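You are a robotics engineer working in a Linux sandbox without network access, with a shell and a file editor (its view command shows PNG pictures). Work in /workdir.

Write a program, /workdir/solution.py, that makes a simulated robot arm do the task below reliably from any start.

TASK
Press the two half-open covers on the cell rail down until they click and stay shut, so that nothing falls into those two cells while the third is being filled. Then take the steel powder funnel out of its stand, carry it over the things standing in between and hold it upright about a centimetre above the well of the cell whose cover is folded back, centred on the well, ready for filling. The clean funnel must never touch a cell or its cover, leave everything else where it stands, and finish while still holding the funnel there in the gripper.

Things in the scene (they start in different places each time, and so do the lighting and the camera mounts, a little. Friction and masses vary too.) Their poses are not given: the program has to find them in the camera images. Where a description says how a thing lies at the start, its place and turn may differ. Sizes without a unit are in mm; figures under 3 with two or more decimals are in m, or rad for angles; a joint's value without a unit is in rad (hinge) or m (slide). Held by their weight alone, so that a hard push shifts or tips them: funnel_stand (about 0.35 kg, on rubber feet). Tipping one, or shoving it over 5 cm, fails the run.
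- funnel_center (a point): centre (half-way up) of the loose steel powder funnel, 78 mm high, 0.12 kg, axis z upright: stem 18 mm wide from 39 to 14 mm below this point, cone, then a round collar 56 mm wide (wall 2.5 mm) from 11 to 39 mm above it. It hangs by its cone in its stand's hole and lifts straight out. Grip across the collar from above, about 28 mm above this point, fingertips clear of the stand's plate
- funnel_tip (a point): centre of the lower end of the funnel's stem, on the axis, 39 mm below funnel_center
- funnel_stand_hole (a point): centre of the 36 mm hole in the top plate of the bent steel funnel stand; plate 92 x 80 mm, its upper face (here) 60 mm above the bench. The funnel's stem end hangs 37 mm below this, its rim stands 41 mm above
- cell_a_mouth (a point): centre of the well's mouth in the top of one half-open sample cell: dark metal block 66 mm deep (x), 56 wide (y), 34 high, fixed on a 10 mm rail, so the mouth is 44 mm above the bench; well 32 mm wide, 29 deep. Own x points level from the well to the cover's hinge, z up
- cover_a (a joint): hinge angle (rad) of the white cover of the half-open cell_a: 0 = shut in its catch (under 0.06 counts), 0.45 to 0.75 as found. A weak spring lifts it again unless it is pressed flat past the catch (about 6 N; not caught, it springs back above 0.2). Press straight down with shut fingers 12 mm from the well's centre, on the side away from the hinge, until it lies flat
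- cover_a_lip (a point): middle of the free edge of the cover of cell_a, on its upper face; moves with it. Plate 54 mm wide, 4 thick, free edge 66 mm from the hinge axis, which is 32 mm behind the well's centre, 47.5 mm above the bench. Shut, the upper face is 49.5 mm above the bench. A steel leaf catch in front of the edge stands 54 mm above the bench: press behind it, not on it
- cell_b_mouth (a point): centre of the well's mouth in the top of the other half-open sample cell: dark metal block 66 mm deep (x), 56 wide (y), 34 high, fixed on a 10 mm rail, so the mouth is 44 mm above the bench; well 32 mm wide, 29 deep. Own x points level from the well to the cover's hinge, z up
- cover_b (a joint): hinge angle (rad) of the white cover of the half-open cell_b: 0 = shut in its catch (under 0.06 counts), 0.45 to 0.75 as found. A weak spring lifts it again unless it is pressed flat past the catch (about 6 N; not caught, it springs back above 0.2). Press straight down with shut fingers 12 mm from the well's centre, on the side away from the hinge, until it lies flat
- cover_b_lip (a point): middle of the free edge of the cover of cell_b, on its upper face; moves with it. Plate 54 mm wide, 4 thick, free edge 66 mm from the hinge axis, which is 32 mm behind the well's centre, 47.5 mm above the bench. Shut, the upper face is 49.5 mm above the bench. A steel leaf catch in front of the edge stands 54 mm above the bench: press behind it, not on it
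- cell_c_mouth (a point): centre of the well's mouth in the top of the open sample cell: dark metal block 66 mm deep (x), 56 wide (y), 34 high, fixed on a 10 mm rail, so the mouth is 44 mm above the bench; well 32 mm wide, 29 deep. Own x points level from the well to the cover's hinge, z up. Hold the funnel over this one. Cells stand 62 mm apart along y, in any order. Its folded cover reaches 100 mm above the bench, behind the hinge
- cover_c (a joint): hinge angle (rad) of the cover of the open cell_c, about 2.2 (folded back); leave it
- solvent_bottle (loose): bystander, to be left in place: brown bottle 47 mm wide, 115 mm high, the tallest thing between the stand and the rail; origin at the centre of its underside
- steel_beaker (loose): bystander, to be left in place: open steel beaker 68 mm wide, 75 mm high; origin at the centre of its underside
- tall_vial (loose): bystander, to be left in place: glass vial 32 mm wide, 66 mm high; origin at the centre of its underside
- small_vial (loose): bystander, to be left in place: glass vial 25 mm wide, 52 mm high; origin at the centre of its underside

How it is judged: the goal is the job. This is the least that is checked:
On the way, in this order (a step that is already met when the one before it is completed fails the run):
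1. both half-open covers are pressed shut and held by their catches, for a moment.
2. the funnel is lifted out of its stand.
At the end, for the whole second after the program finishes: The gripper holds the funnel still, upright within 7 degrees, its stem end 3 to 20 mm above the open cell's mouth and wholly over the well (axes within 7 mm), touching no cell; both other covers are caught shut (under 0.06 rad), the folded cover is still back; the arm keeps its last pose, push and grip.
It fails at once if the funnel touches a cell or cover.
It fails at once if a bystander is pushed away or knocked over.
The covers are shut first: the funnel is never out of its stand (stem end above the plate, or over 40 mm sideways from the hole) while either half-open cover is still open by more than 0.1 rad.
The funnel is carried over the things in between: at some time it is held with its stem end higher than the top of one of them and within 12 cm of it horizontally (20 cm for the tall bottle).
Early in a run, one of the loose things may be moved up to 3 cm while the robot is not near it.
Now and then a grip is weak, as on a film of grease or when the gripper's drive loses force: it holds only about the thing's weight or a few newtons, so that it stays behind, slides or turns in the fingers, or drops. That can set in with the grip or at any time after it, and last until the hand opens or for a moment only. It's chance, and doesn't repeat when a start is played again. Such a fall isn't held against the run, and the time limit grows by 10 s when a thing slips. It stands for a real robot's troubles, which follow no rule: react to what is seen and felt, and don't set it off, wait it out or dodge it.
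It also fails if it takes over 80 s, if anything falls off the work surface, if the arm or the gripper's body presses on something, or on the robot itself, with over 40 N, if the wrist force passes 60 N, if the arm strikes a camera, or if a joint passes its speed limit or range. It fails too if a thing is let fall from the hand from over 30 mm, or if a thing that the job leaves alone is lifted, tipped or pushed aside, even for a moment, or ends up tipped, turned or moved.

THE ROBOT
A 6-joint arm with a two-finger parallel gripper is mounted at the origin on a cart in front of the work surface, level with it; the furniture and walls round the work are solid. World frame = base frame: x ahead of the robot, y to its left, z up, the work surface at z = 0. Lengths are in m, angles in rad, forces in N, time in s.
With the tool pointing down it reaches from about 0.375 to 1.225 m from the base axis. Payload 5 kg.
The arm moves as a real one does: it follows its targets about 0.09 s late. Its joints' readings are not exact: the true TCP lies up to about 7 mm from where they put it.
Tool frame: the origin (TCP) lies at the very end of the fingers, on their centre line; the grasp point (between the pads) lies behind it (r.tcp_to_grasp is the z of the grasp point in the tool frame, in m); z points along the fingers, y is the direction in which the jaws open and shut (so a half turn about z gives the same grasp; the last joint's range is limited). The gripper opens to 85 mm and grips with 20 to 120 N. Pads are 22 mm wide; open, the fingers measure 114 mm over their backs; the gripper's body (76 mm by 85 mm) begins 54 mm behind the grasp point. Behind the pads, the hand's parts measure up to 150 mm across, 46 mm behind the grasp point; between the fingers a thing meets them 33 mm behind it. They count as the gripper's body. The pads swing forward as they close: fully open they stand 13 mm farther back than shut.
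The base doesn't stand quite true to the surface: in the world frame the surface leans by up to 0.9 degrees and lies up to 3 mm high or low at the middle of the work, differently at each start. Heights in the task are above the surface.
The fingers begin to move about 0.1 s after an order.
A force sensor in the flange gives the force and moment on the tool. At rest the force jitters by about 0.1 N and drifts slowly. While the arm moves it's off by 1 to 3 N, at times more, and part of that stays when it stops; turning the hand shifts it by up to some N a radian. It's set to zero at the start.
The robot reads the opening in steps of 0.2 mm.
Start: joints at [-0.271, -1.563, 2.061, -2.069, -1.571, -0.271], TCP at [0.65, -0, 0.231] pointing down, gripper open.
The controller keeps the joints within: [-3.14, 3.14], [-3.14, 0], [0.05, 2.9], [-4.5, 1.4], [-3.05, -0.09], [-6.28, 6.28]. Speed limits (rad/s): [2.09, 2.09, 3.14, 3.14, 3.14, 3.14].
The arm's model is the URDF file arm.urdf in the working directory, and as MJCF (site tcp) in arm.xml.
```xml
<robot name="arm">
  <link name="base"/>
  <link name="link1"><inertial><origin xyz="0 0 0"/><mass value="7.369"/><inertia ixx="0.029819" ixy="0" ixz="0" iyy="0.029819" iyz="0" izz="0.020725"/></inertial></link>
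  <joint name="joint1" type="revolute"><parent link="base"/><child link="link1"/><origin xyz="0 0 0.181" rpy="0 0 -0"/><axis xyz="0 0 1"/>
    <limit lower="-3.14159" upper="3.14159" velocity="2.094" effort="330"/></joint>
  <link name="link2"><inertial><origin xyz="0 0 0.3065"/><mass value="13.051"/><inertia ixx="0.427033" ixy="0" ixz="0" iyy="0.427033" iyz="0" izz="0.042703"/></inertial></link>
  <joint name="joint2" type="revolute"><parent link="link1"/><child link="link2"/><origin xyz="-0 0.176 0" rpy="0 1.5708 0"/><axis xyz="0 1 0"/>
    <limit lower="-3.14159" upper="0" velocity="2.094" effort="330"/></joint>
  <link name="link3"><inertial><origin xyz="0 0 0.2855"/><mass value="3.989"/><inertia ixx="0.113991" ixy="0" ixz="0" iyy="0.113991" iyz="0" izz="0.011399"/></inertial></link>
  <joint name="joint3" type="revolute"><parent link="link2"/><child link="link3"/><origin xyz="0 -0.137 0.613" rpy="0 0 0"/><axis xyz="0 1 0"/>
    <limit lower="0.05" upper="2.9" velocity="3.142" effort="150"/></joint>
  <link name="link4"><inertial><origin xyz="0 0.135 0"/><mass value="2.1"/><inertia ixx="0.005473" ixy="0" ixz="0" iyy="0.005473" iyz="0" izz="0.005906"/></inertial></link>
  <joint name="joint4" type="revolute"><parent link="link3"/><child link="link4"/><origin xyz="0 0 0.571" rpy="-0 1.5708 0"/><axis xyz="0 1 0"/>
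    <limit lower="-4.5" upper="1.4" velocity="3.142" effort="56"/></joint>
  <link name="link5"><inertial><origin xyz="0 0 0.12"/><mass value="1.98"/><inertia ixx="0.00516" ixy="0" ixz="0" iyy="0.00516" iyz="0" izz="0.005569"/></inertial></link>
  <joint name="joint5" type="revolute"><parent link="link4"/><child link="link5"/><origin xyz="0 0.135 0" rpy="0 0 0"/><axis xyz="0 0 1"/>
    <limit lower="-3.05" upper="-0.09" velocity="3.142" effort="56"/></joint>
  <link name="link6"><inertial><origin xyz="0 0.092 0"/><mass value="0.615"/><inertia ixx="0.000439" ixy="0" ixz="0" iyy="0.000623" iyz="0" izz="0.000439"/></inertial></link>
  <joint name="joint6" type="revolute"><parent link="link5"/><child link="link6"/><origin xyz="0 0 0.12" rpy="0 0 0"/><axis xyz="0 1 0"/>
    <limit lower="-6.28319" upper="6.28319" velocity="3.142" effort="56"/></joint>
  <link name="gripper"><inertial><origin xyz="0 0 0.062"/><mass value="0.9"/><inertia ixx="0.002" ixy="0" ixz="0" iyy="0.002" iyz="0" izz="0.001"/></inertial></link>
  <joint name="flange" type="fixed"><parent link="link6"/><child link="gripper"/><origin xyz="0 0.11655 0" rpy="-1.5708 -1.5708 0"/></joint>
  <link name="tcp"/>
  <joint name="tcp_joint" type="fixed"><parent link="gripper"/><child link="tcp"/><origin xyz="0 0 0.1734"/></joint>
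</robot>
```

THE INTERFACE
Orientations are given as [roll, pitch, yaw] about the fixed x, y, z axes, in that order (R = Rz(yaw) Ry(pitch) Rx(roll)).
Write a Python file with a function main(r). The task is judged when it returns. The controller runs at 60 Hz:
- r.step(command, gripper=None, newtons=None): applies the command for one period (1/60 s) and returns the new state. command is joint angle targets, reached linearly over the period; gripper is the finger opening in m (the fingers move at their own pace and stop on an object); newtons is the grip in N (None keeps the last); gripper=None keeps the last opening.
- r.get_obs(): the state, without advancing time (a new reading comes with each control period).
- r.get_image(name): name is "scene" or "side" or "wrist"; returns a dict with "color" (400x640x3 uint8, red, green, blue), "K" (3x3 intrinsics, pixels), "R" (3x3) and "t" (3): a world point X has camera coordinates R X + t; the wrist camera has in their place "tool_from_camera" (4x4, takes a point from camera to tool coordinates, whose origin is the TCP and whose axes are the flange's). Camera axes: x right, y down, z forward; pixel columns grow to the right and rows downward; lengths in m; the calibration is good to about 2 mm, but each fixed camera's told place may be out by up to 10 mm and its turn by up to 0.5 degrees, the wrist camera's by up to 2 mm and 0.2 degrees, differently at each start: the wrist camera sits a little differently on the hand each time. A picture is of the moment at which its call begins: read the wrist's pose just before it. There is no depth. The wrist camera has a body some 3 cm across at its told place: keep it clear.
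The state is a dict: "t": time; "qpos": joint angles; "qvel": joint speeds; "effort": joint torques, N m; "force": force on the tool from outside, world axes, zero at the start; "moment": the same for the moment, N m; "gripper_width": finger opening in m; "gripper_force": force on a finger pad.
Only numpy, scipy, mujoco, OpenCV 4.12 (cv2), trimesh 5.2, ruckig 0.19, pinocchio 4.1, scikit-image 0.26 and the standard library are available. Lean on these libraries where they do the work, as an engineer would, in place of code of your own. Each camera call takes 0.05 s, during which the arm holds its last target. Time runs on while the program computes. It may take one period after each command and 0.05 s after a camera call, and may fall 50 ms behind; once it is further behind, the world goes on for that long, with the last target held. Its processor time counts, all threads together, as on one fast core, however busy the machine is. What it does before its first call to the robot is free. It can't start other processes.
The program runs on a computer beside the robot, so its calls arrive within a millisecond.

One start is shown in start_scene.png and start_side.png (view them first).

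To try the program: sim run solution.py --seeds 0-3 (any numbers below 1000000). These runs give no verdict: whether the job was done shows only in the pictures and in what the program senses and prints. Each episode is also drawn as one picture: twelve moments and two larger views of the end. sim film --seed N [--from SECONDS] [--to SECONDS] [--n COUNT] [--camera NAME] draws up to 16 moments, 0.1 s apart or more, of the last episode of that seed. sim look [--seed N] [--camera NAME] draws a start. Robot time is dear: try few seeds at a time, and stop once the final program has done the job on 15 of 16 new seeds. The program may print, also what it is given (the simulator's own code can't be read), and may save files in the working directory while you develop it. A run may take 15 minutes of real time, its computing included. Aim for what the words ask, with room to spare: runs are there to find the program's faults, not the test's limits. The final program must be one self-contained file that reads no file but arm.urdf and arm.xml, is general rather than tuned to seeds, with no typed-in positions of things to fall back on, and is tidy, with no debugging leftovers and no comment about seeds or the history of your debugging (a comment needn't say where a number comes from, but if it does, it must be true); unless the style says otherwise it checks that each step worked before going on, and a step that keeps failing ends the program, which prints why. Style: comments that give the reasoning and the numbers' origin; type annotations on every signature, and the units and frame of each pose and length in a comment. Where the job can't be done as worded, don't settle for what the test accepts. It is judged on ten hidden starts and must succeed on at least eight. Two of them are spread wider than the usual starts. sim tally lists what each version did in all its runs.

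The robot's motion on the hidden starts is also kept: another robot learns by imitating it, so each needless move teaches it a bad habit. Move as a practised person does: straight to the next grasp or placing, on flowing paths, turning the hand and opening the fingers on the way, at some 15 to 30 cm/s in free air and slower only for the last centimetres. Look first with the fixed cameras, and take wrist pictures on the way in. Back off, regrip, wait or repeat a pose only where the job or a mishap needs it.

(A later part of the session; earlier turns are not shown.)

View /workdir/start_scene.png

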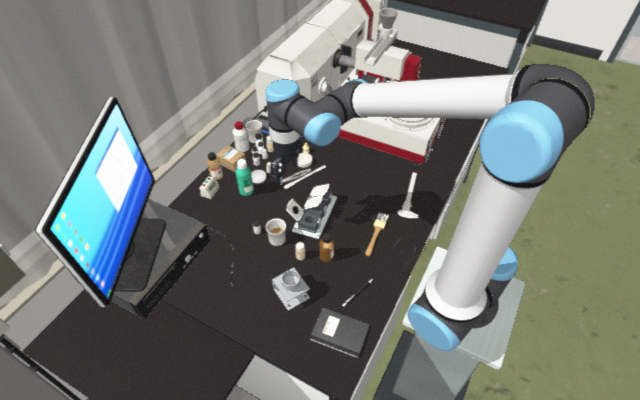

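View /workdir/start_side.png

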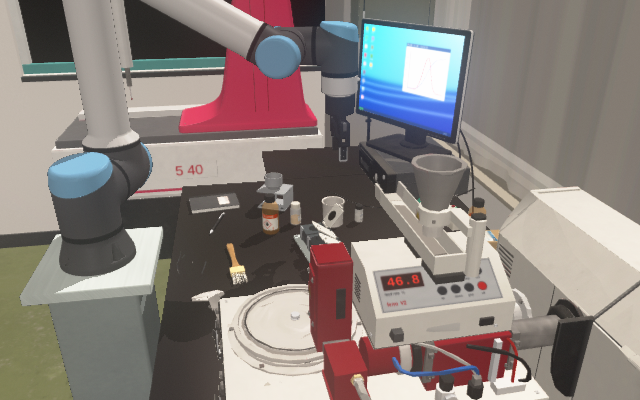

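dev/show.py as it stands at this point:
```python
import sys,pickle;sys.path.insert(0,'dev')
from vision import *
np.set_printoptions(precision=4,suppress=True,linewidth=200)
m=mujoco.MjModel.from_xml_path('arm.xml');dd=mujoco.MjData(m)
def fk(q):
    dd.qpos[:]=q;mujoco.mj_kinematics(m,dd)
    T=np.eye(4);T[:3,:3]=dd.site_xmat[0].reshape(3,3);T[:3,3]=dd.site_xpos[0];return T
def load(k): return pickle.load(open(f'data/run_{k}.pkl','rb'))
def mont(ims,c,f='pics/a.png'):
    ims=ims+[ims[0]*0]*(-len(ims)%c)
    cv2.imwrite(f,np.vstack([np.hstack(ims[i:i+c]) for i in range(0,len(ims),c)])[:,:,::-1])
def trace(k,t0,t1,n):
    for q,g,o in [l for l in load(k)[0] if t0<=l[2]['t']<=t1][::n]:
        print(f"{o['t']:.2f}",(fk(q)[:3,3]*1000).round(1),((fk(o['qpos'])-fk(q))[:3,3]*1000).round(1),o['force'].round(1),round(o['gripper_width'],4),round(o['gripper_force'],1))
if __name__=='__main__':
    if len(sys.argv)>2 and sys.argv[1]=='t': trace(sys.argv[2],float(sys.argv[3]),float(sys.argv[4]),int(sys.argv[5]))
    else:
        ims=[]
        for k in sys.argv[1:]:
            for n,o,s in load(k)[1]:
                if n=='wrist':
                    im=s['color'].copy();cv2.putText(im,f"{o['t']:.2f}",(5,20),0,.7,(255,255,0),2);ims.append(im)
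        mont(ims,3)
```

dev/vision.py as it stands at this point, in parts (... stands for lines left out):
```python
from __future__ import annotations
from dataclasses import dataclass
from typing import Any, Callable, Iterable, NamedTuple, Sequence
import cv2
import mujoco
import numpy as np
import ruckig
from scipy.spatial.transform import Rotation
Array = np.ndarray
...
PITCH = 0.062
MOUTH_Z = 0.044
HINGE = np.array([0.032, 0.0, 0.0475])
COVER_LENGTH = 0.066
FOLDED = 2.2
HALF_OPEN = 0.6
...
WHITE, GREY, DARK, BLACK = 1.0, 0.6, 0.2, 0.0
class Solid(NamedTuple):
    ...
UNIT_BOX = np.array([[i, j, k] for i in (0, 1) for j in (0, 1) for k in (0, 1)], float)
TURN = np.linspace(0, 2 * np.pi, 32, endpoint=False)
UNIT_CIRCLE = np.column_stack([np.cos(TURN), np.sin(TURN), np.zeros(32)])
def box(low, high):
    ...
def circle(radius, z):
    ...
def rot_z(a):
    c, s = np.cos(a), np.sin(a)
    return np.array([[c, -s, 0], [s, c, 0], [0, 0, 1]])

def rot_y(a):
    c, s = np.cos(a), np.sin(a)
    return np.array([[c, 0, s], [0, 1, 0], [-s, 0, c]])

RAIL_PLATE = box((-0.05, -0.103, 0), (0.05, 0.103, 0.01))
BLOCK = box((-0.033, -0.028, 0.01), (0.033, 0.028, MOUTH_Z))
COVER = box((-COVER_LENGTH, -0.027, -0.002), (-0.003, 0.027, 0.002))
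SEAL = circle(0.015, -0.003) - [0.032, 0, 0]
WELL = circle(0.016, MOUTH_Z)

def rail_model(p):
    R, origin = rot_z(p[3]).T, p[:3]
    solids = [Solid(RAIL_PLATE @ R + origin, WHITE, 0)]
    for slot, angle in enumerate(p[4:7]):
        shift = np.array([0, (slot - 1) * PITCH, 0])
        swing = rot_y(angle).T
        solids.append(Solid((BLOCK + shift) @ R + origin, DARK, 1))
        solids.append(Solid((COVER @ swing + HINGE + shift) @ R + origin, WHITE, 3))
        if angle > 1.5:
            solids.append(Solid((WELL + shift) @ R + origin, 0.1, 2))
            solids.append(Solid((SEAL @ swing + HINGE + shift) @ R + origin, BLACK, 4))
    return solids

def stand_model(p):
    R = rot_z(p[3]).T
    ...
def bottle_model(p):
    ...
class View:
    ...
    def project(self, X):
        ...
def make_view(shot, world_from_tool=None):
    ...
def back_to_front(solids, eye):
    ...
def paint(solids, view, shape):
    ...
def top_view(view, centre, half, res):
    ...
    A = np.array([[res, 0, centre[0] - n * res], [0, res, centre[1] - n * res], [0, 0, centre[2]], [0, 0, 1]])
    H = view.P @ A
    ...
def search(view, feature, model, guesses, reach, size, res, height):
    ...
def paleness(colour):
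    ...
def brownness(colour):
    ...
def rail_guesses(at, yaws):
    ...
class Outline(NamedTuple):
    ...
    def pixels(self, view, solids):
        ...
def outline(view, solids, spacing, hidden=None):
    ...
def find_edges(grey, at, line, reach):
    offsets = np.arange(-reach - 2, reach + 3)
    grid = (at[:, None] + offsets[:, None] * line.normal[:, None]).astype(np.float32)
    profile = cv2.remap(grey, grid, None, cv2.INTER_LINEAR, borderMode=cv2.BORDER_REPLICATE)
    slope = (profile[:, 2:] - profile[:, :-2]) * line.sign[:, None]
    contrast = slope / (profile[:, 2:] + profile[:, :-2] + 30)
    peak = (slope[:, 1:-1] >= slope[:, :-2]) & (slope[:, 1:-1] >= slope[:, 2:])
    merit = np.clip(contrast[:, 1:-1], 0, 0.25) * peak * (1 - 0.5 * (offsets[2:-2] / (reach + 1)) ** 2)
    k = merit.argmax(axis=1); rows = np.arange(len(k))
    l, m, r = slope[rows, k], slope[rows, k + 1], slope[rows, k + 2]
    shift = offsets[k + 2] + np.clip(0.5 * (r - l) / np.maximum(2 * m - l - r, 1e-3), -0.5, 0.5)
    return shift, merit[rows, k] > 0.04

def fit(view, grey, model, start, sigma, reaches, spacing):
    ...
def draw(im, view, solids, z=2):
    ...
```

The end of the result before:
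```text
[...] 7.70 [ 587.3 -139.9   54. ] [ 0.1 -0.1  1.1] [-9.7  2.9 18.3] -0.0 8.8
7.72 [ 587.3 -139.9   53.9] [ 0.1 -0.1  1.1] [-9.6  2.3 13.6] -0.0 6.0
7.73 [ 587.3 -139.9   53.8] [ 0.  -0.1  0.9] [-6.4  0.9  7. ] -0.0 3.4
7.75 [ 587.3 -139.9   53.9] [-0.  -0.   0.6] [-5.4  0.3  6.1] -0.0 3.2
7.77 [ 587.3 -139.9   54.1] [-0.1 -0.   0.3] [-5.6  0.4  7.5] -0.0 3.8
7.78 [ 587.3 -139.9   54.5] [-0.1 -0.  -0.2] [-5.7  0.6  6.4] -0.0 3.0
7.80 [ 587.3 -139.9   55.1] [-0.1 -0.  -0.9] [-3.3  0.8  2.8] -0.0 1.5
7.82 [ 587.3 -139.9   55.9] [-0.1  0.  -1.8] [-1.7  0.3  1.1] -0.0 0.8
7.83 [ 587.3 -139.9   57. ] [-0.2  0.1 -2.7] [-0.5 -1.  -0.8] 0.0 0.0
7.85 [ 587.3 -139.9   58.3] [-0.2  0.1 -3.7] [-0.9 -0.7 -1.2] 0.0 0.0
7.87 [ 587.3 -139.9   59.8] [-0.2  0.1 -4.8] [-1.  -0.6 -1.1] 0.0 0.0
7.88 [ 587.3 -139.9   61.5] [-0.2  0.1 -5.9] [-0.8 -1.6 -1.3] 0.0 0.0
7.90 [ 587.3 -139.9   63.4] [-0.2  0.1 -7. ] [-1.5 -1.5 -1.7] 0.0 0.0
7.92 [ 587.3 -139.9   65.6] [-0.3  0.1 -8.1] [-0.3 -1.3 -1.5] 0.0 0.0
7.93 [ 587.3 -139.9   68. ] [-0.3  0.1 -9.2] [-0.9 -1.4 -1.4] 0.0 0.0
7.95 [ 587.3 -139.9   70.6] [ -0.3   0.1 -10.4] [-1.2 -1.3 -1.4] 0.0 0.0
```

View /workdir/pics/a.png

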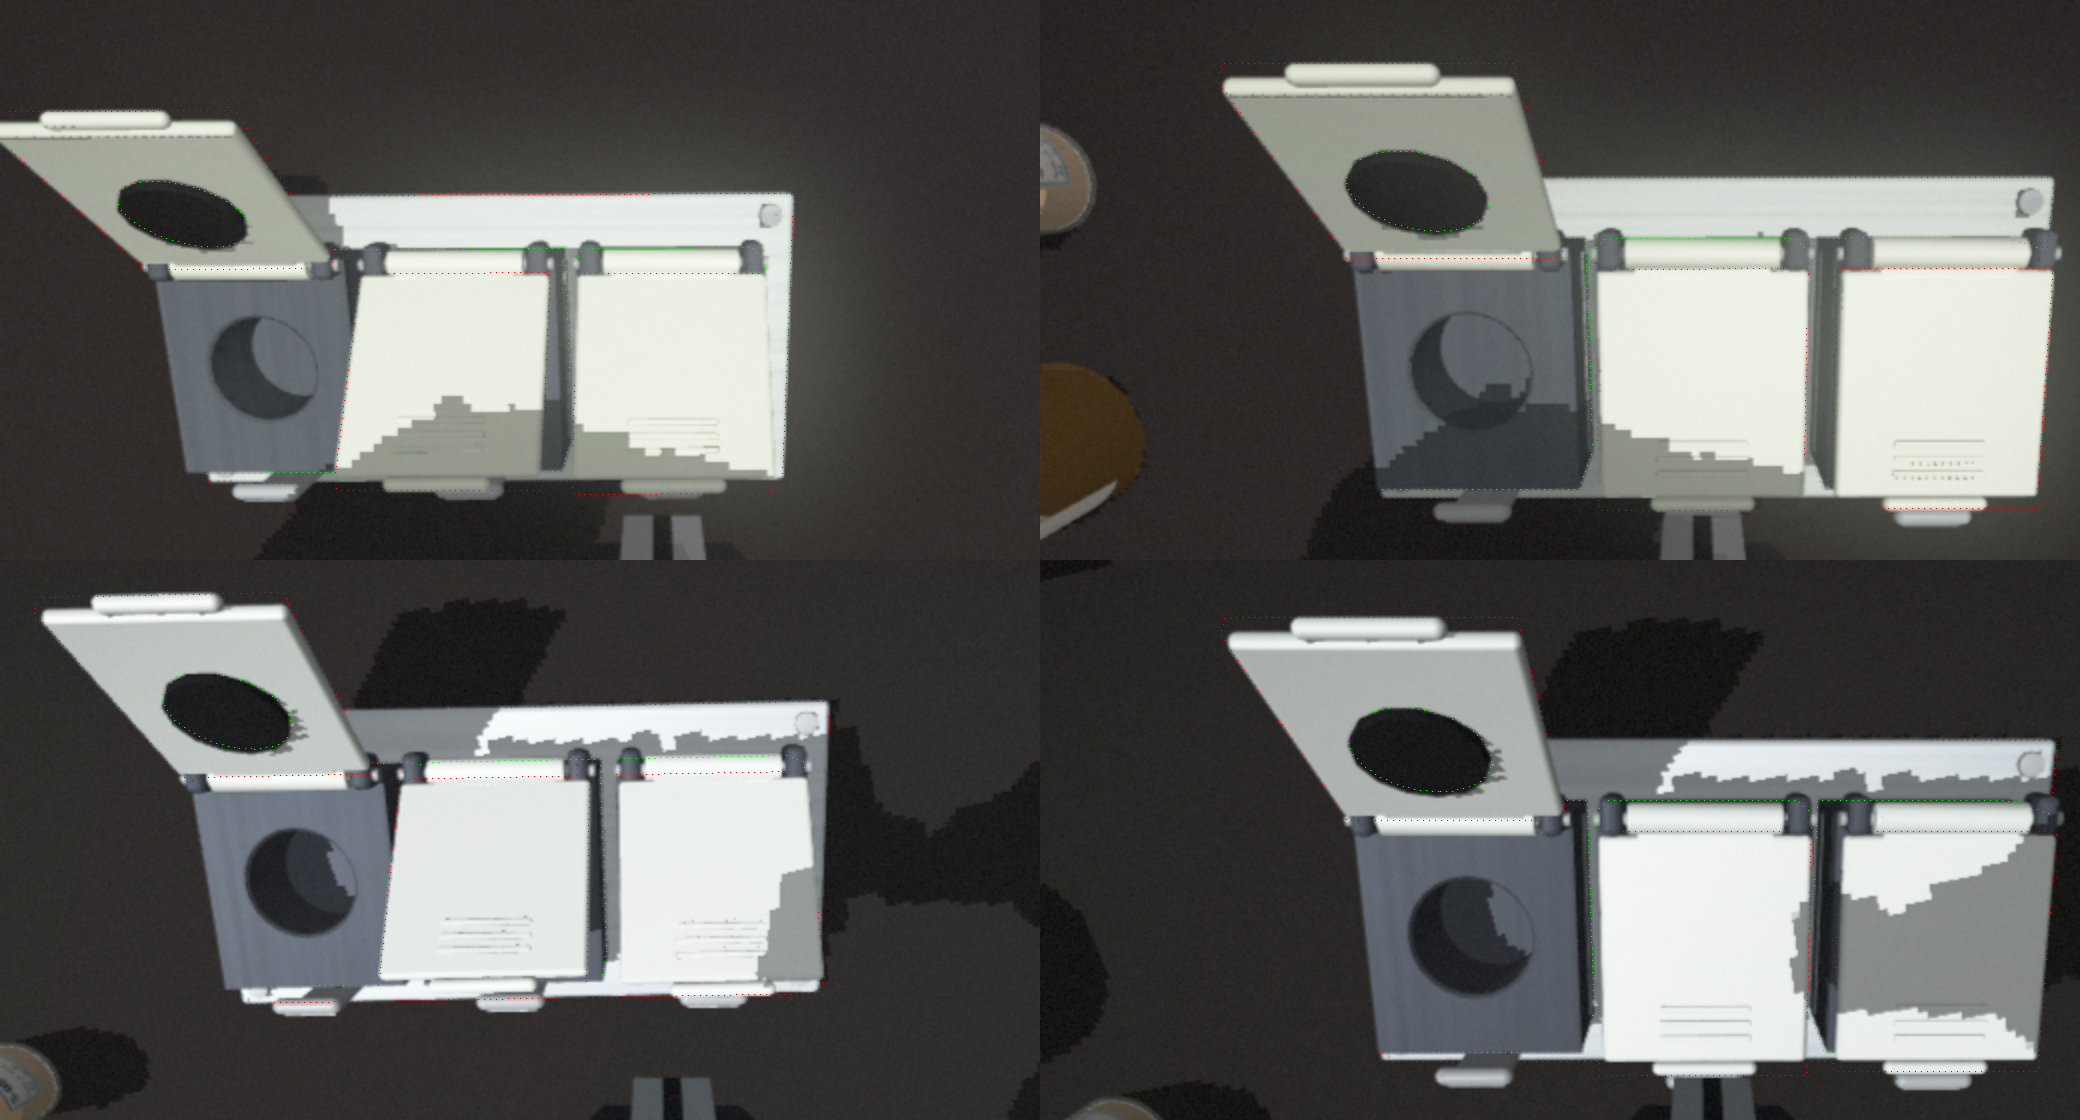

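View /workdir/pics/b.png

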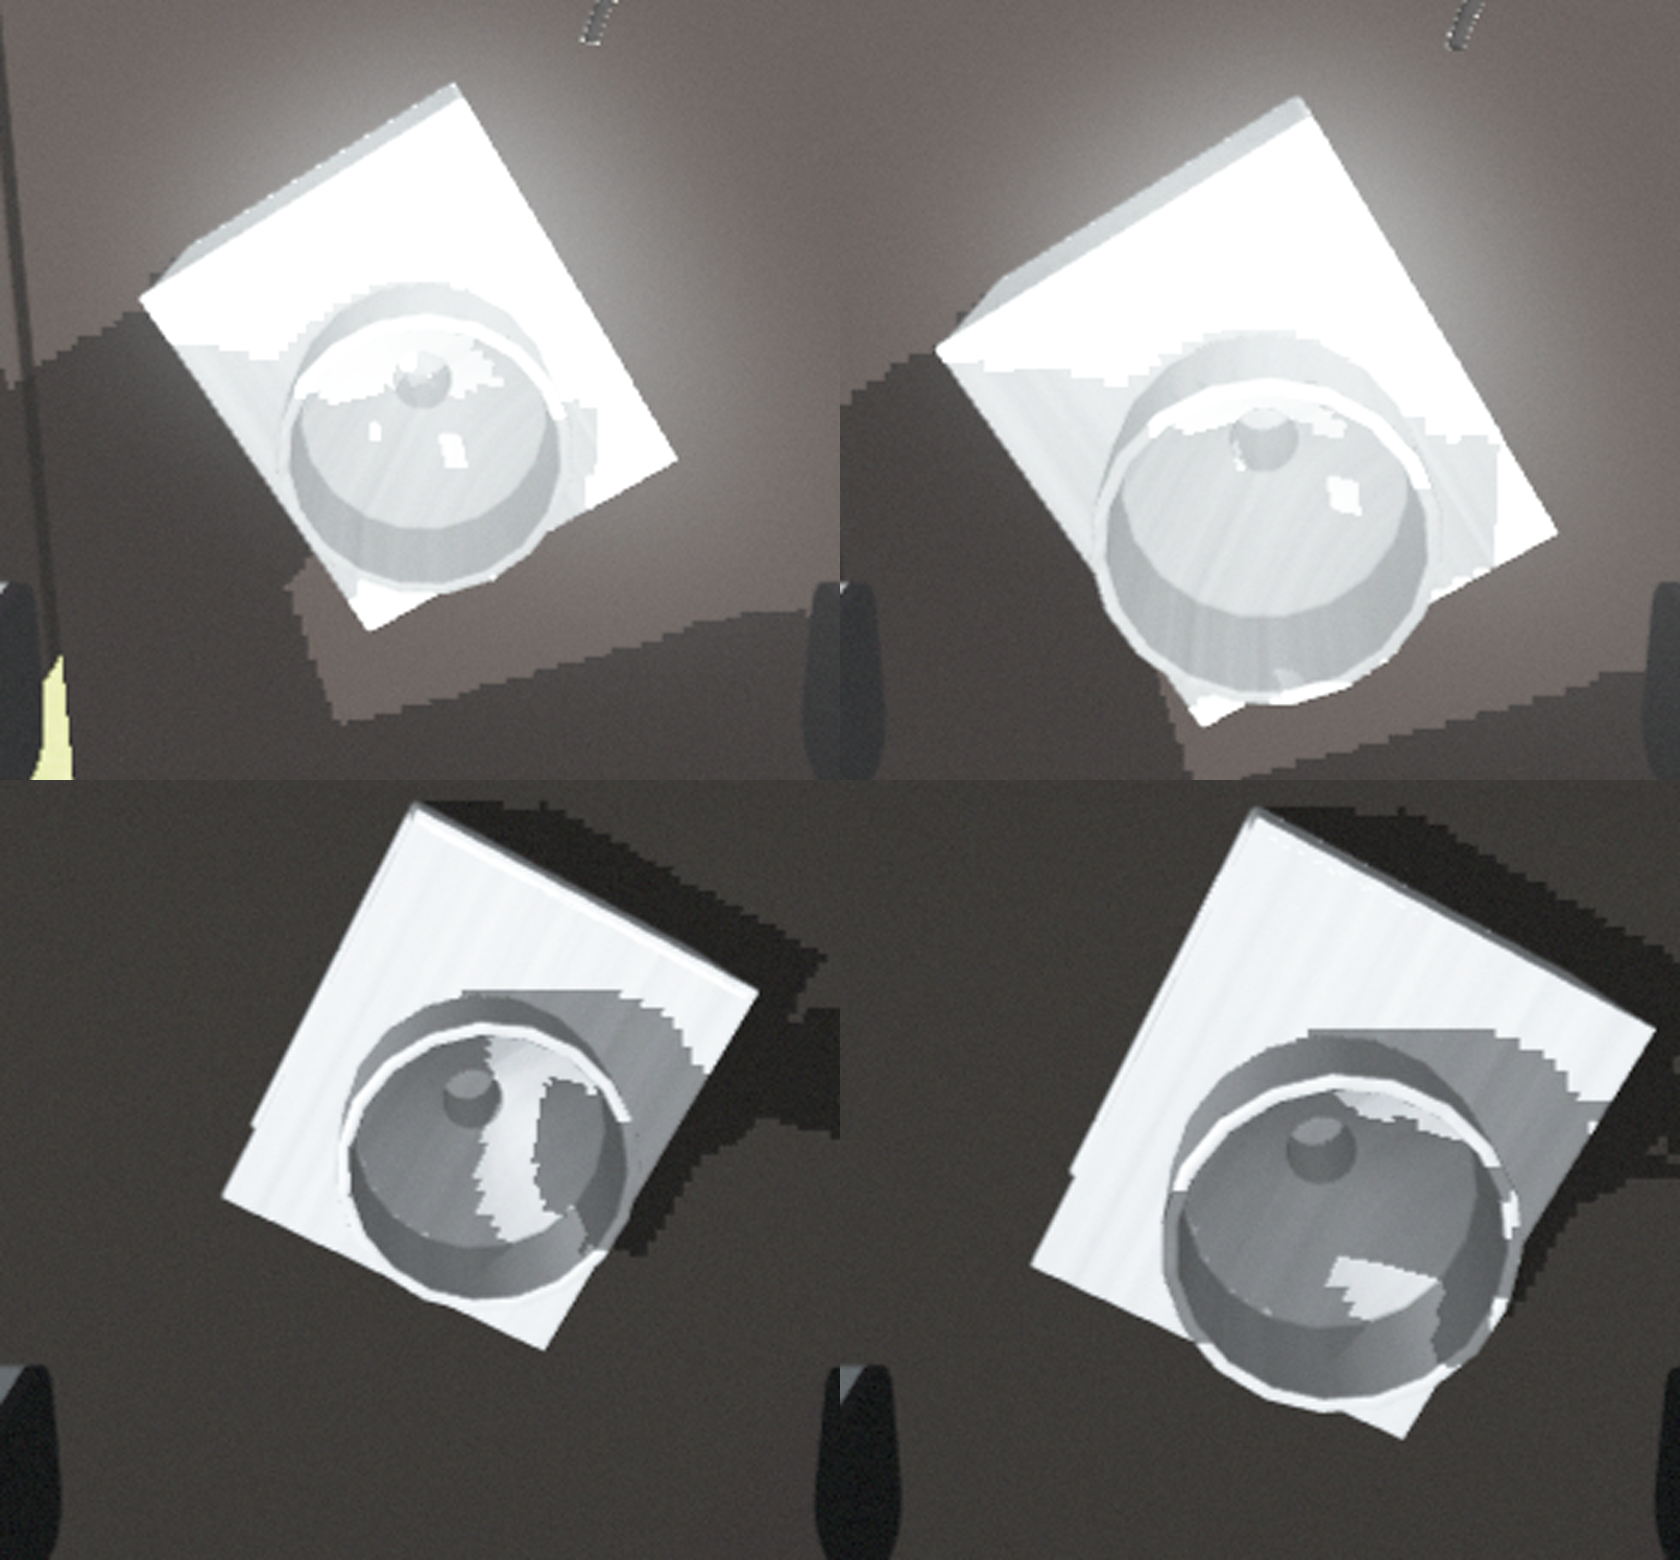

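```bash
cd /workdir; cat > dev/t3.py <<'E'
from show import *
import vision
def rm(p):
    R, origin = rot_z(p[3]).T, p[:3]
    L,wd,l0,bx,px,py=p[7:13]
    solids = [Solid(box((-px,-py,0),(px,py,.01)) @ R + origin, WHITE, 0)]
    for slot, angle in enumerate(p[4:7]):
        shift = np.array([0, (slot - 1) * PITCH, 0])
        swing = rot_y(angle).T
        solids.append(Solid((BLOCK + shift) @ R + origin, DARK, 1))
        for b in (box((-L,-wd,-.002),(-l0,wd,.002)),box((-bx,-.014,-.001),(-.06,.014,.002)),box((-.004,-.018,-.003),(.003,.018,.003))):
            solids.append(Solid((b @ swing + HINGE + shift) @ R + origin, WHITE, 3))
        if angle > 1.5:
            solids.append(Solid((WELL + shift) @ R + origin, 0.0, 2))
            solids.append(Solid((SEAL @ swing + HINGE + shift) @ R + origin, BLACK, 4))
    return solids
ims=[];fs=[]
for k,p in [('213736531',[ 0.4693,-0.1046,0.0012,0.0337,0.5561,0.6337,2.2197]),('213735458',[ 0.599,-0.1422,-0.0019,-0.1997,0.6288,0.638,2.249])]:
    W=[make_view(s,fk(o['qpos'])) for n,o,s in load(k)[1] if n=='wrist']
    for i,v in enumerate(W[:5]):
        grey=v.colour.mean(2).astype(np.float32);q=np.array(p+[.0625,.027,.004,.066,.05,.103])
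        if i>=2:q[4]=0.1
        if i>=4:q[5]=0.1
        e,q=fit(v,grey,rm,q,[.02,.02,.02,.1,.3,.3,.1]+[.004]*6,(8,5,3,3,2),2);print(round(e,2),q)
        if i in(0,4):
            im=cv2.resize(v.colour,None,fx=3,fy=3);draw(im,v,rm(q),3);ims.append(im[:840,:1560])
    for n,o,s in load(k)[1]:
        if n=='side': fs.append(cv2.resize(s['color'][190:300,240:380],None,fx=6,fy=6,interpolation=cv2.INTER_CUBIC))
mont(ims[1:3],1);mont(fs,2,'pics/b.png')
E
python dev/t3.py
```

View /workdir/pics/a.png

View /workdir/pics/b.png

```text
0.79 [ 0.4697 -0.1048  0.0012  0.0345  0.641   0.6716  2.1913  0.0639  0.0265  0.0046  0.0677  0.0495  0.1029]
0.75 [ 0.4697 -0.1047  0.0015  0.0343  0.6308  0.6733  2.1974  0.0635  0.0264  0.0044  0.0673  0.0496  0.1028]
0.76 [ 0.4702 -0.1049  0.0017  0.0354  0.0691  0.6712  2.1855  0.0638  0.0264  0.0049  0.0677  0.0491  0.1025]
0.74 [ 0.4704 -0.105   0.0019  0.0368  0.0778  0.6759  2.1941  0.0635  0.0264  0.0047  0.0672  0.0492  0.102 ]
0.8 [ 0.4704 -0.1049  0.0018  0.0362  0.0881  0.0963  2.1969  0.0632  0.0263  0.0044  0.0668  0.0492  0.102 ]
0.75 [ 0.5993 -0.1427 -0.0006 -0.2002  0.6321  0.653   2.2388  0.0624  0.0266  0.0051  0.0662  0.0496  0.1023]
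0.76 [ 0.5991 -0.1427 -0.0016 -0.1998  0.51    0.6675  2.2311  0.0632  0.0267  0.0049  0.0671  0.0496  0.1028]
0.76 [ 0.5991 -0.1428 -0.0007 -0.1982  0.0713  0.6843  2.2272  0.0635  0.0265  0.005   0.0678  0.0494  0.1023]
0.74 [ 0.5993 -0.143  -0.0011 -0.1969  0.0517  0.7112  2.2226  0.0641  0.0266  0.0051  0.0679  0.0494  0.1017]
0.76 [ 0.5992 -0.1427 -0.0007 -0.1979  0.0883  0.1154  2.2336  0.0631  0.0264  0.0046  0.0669  0.0494  0.1018]
```

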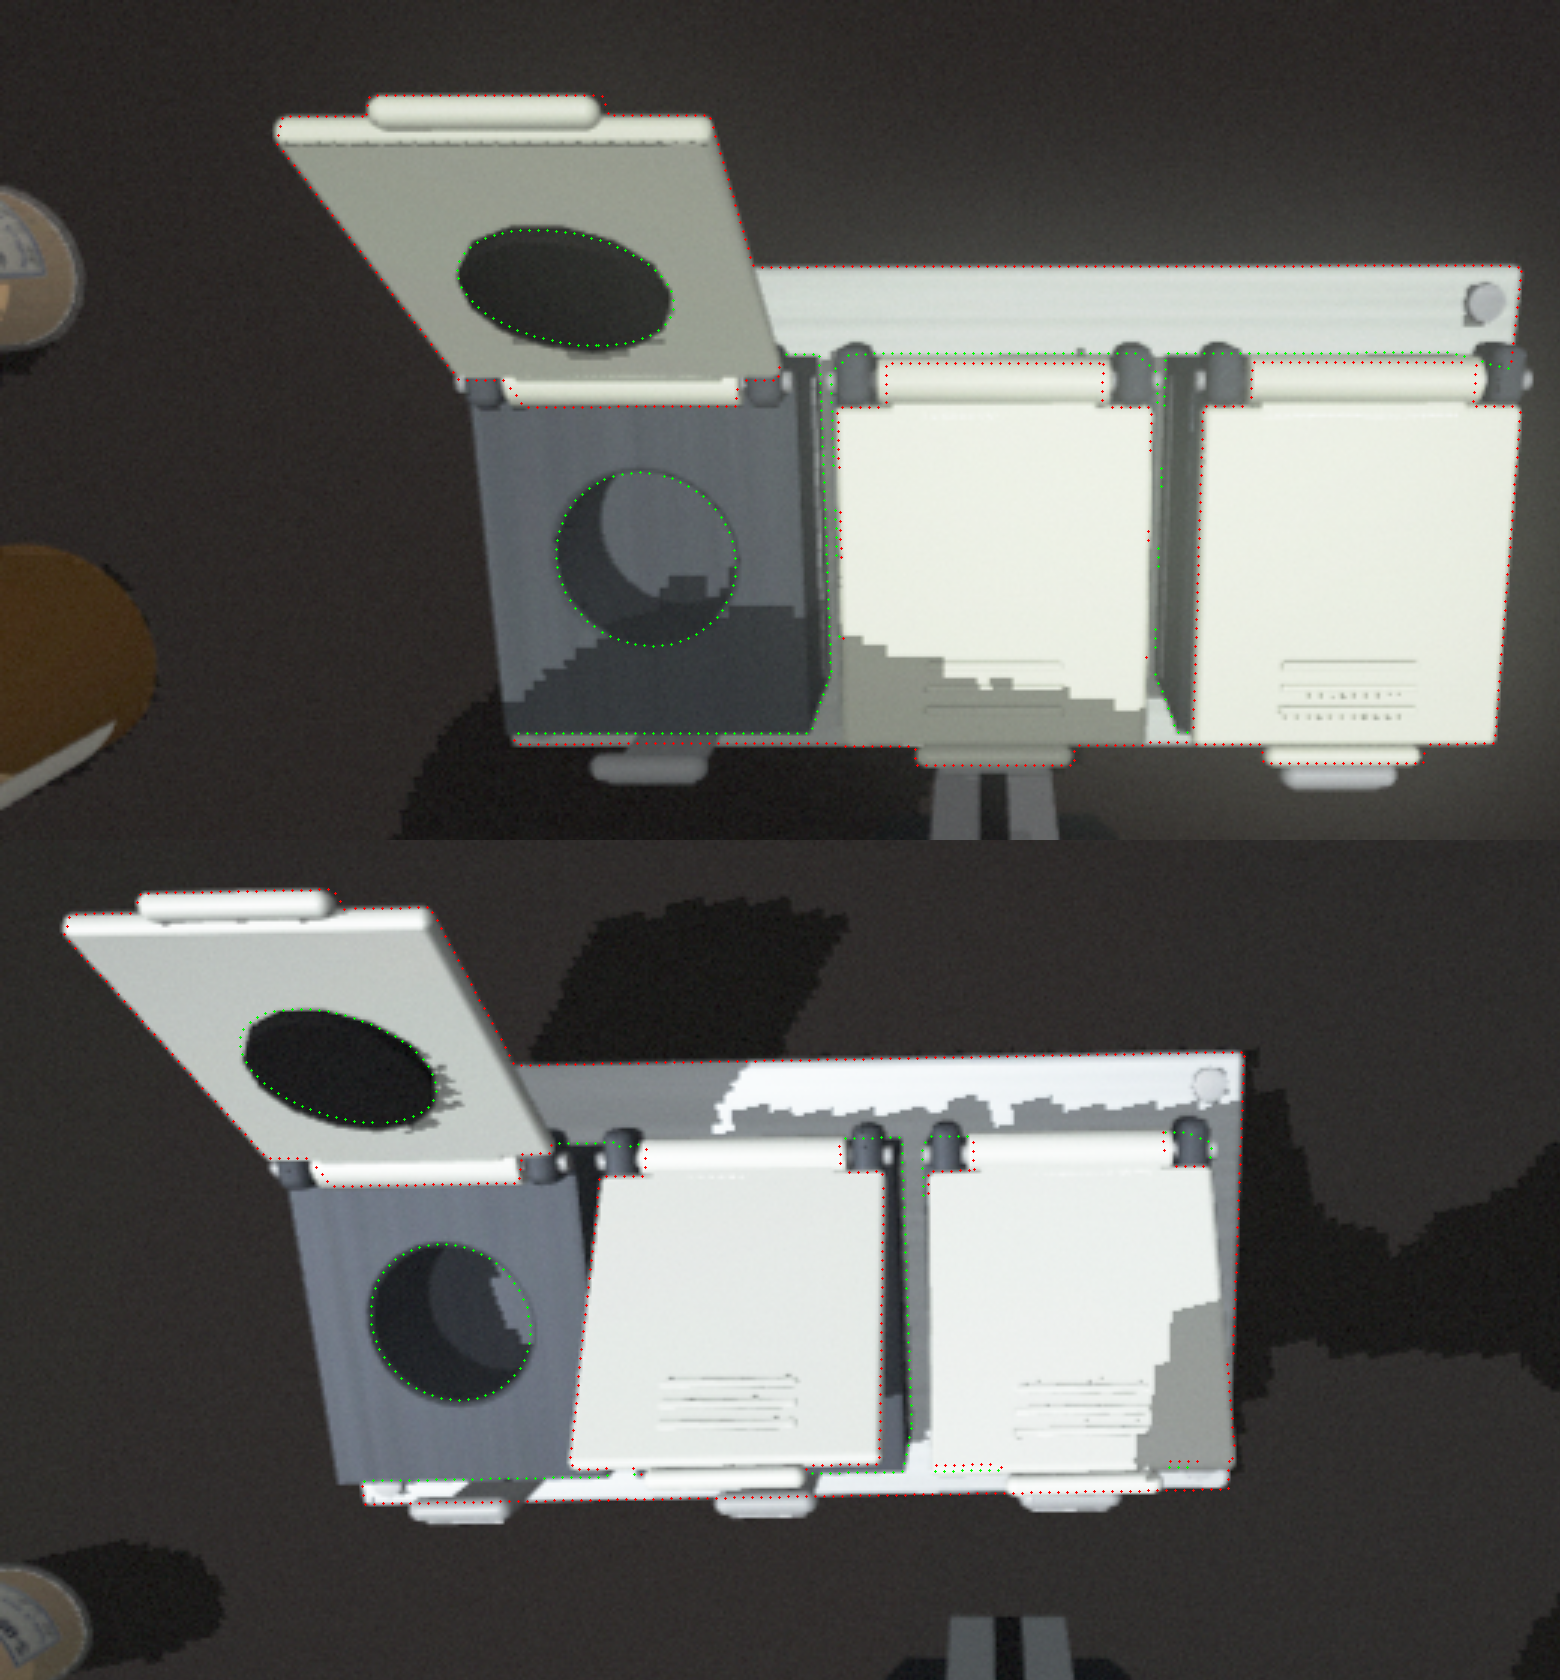

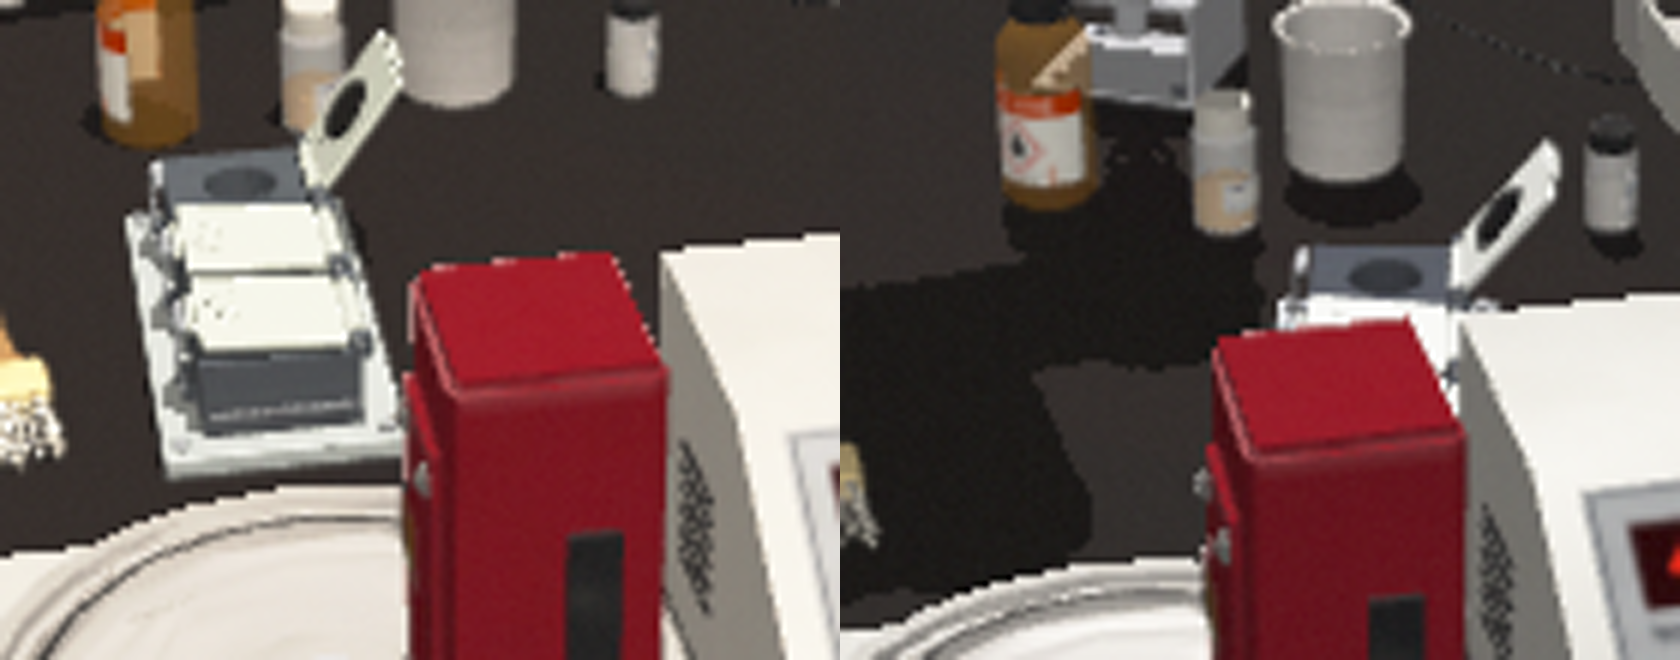

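```bash
cd /workdir; python - <<'E'
s=open('dev/vision.py').read()
s=s.replace("""    contrast = slope / (profile[:, 2:] + profile[:, :-2] + 30)
""","").replace("np.clip(contrast[:, 1:-1], 0, 0.25)","np.tanh(slope[:, 1:-1] / 30)").replace("merit[rows, k] > 0.04","(m > 7) & peak[rows, k]")
s=s.replace("""COVER = box((-COVER_LENGTH, -0.027, -0.002), (-0.003, 0.027, 0.002))""","""COVER = (box((-0.063, -0.0265, -0.002), (-0.0045, 0.0265, 0.002)),
         box((-0.067, -0.0135, -0.001), (-0.06, 0.0135, 0.002)),
         box((-0.005, -0.019, -0.003), (0.003, 0.019, 0.003)))""")
s=s.replace("solids.append(Solid((COVER @ swing + HINGE + shift) @ R + origin, WHITE, 3))","solids += [Solid((part @ swing + HINGE + shift) @ R + origin, WHITE, 3) for part in COVER]").replace("origin, 0.1, 2)","origin, BLACK, 2)").replace("(-0.05, -0.103, 0), (0.05, 0.103, 0.01)","(-0.0495, -0.1025, 0), (0.0495, 0.1025, 0.01)")
s+='''
def rim_model(p):
    return [Solid(circle(0.028,0)+p[:3],WHITE,0),Solid(circle(0.0255,0)+p[:3],0.4,1)]
def ridges(grey):
    return np.tanh((grey-cv2.blur(grey,(15,15)))/6)
'''
open('dev/vision.py','w').write(s)
E
cat > dev/t4.py <<'E'
from show import *
def sm(p):
    R=rot_z(p[3]).T;x0,x1,w,bx0,bw,ro,ri=p[4:11]
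    o=p[:3]
    return [Solid(box((-bx0,-bw,.002),(x1,bw,.005))@R+o,WHITE,0),Solid(box((x1-.003,-w,.002),(x1,w,.06))@R+o,WHITE,1),Solid(box((-x0,-w,.057),(x1,w,.06))@R+o,WHITE,2),
     Solid(np.vstack([circle(ro,.073),circle(ro,RIM_Z)])+o,.7,3),Solid(circle(ro,RIM_Z)+o,WHITE,4),Solid(circle(ri,RIM_Z)+o,.7,5)]
ims=[]
for k,p,y in [('213736531',[.607,.3627,0.101],.515),('213735458',[.5336,.2552,0.101],-.5)]:
    W=[make_view(s,fk(o['qpos'])) for n,o,s in load(k)[1] if n=='wrist']
    for v in W[5:]:
        grey=v.colour.mean(2).astype(np.float32)
        rs=[search(v,ridges(grey),rim_model,[np.array(p)+[0,0,dz]],.045,.042,.0007,0) for dz in (-.008,0,.008)];print(rs)
        s,q=max(rs,key=lambda r:r[0])
        e,q=fit(v,grey,rim_model,q,[.01,.01,.01],(3,2,2),2);print(round(e,2),q)
        q=np.array([*q[:2],q[2]-.101,y,.042,.05,.04,.042,.04,.028,.0255])
        e,q=fit(v,grey,sm,q,[.002,.002,.0005,.1,.01,.01,.01,.01,.01,.001,.001],(12,8,5,3,2,2),2);print(round(e,2),q)
        im=cv2.resize(v.colour,None,fx=3,fy=3);draw(im,v,sm(q),3);ims.append(im[240:1020,570:1410])
mont(ims,2)
E
python dev/t4.py
```

View /workdir/pics/a.png

```text
[(0.6760188937187195, array([0.5874, 0.362 , 0.093 ])), (0.941822350025177, array([0.5909, 0.3627, 0.101 ])), (0.5414411425590515, array([0.593 , 0.3627, 0.109 ]))]
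0.69 [0.5914 0.3625 0.1022]
0.9 [0.5913 0.3626 0.0012 0.5516 0.0431 0.049  0.0404 0.042  0.04   0.028  0.0255]
[(0.5783158540725708, array([0.5867, 0.362 , 0.093 ])), (0.9216357469558716, array([0.5909, 0.3627, 0.101 ])), (0.28042787313461304, array([0.6126, 0.3599, 0.109 ]))]
0.8 [0.5915 0.3624 0.1023]
0.89 [0.5914 0.3625 0.0012 0.5516 0.043  0.049  0.0404 0.042  0.04   0.028  0.0255]
[(0.5857483148574829, array([0.528 , 0.2433, 0.093 ])), (1.0142107009887695, array([0.5308, 0.2433, 0.101 ])), (0.6690701246261597, array([0.5322, 0.244 , 0.109 ]))]
0.83 [0.5315 0.2434 0.1029]
0.93 [ 0.5316  0.2434  0.0019 -0.4773  0.0425  0.0487  0.04    0.0419  0.0412  0.0279  0.0256]
[(0.3169333040714264, array([0.5266, 0.2419, 0.093 ])), (0.782421886920929, array([0.5308, 0.2433, 0.101 ])), (0.413337767124176, array([0.5336, 0.2454, 0.109 ]))]
0.84 [0.5315 0.2435 0.1029]
0.94 [ 0.5315  0.2435  0.0019 -0.478   0.0425  0.0483  0.0399  0.042   0.0412  0.0279  0.0256]
```

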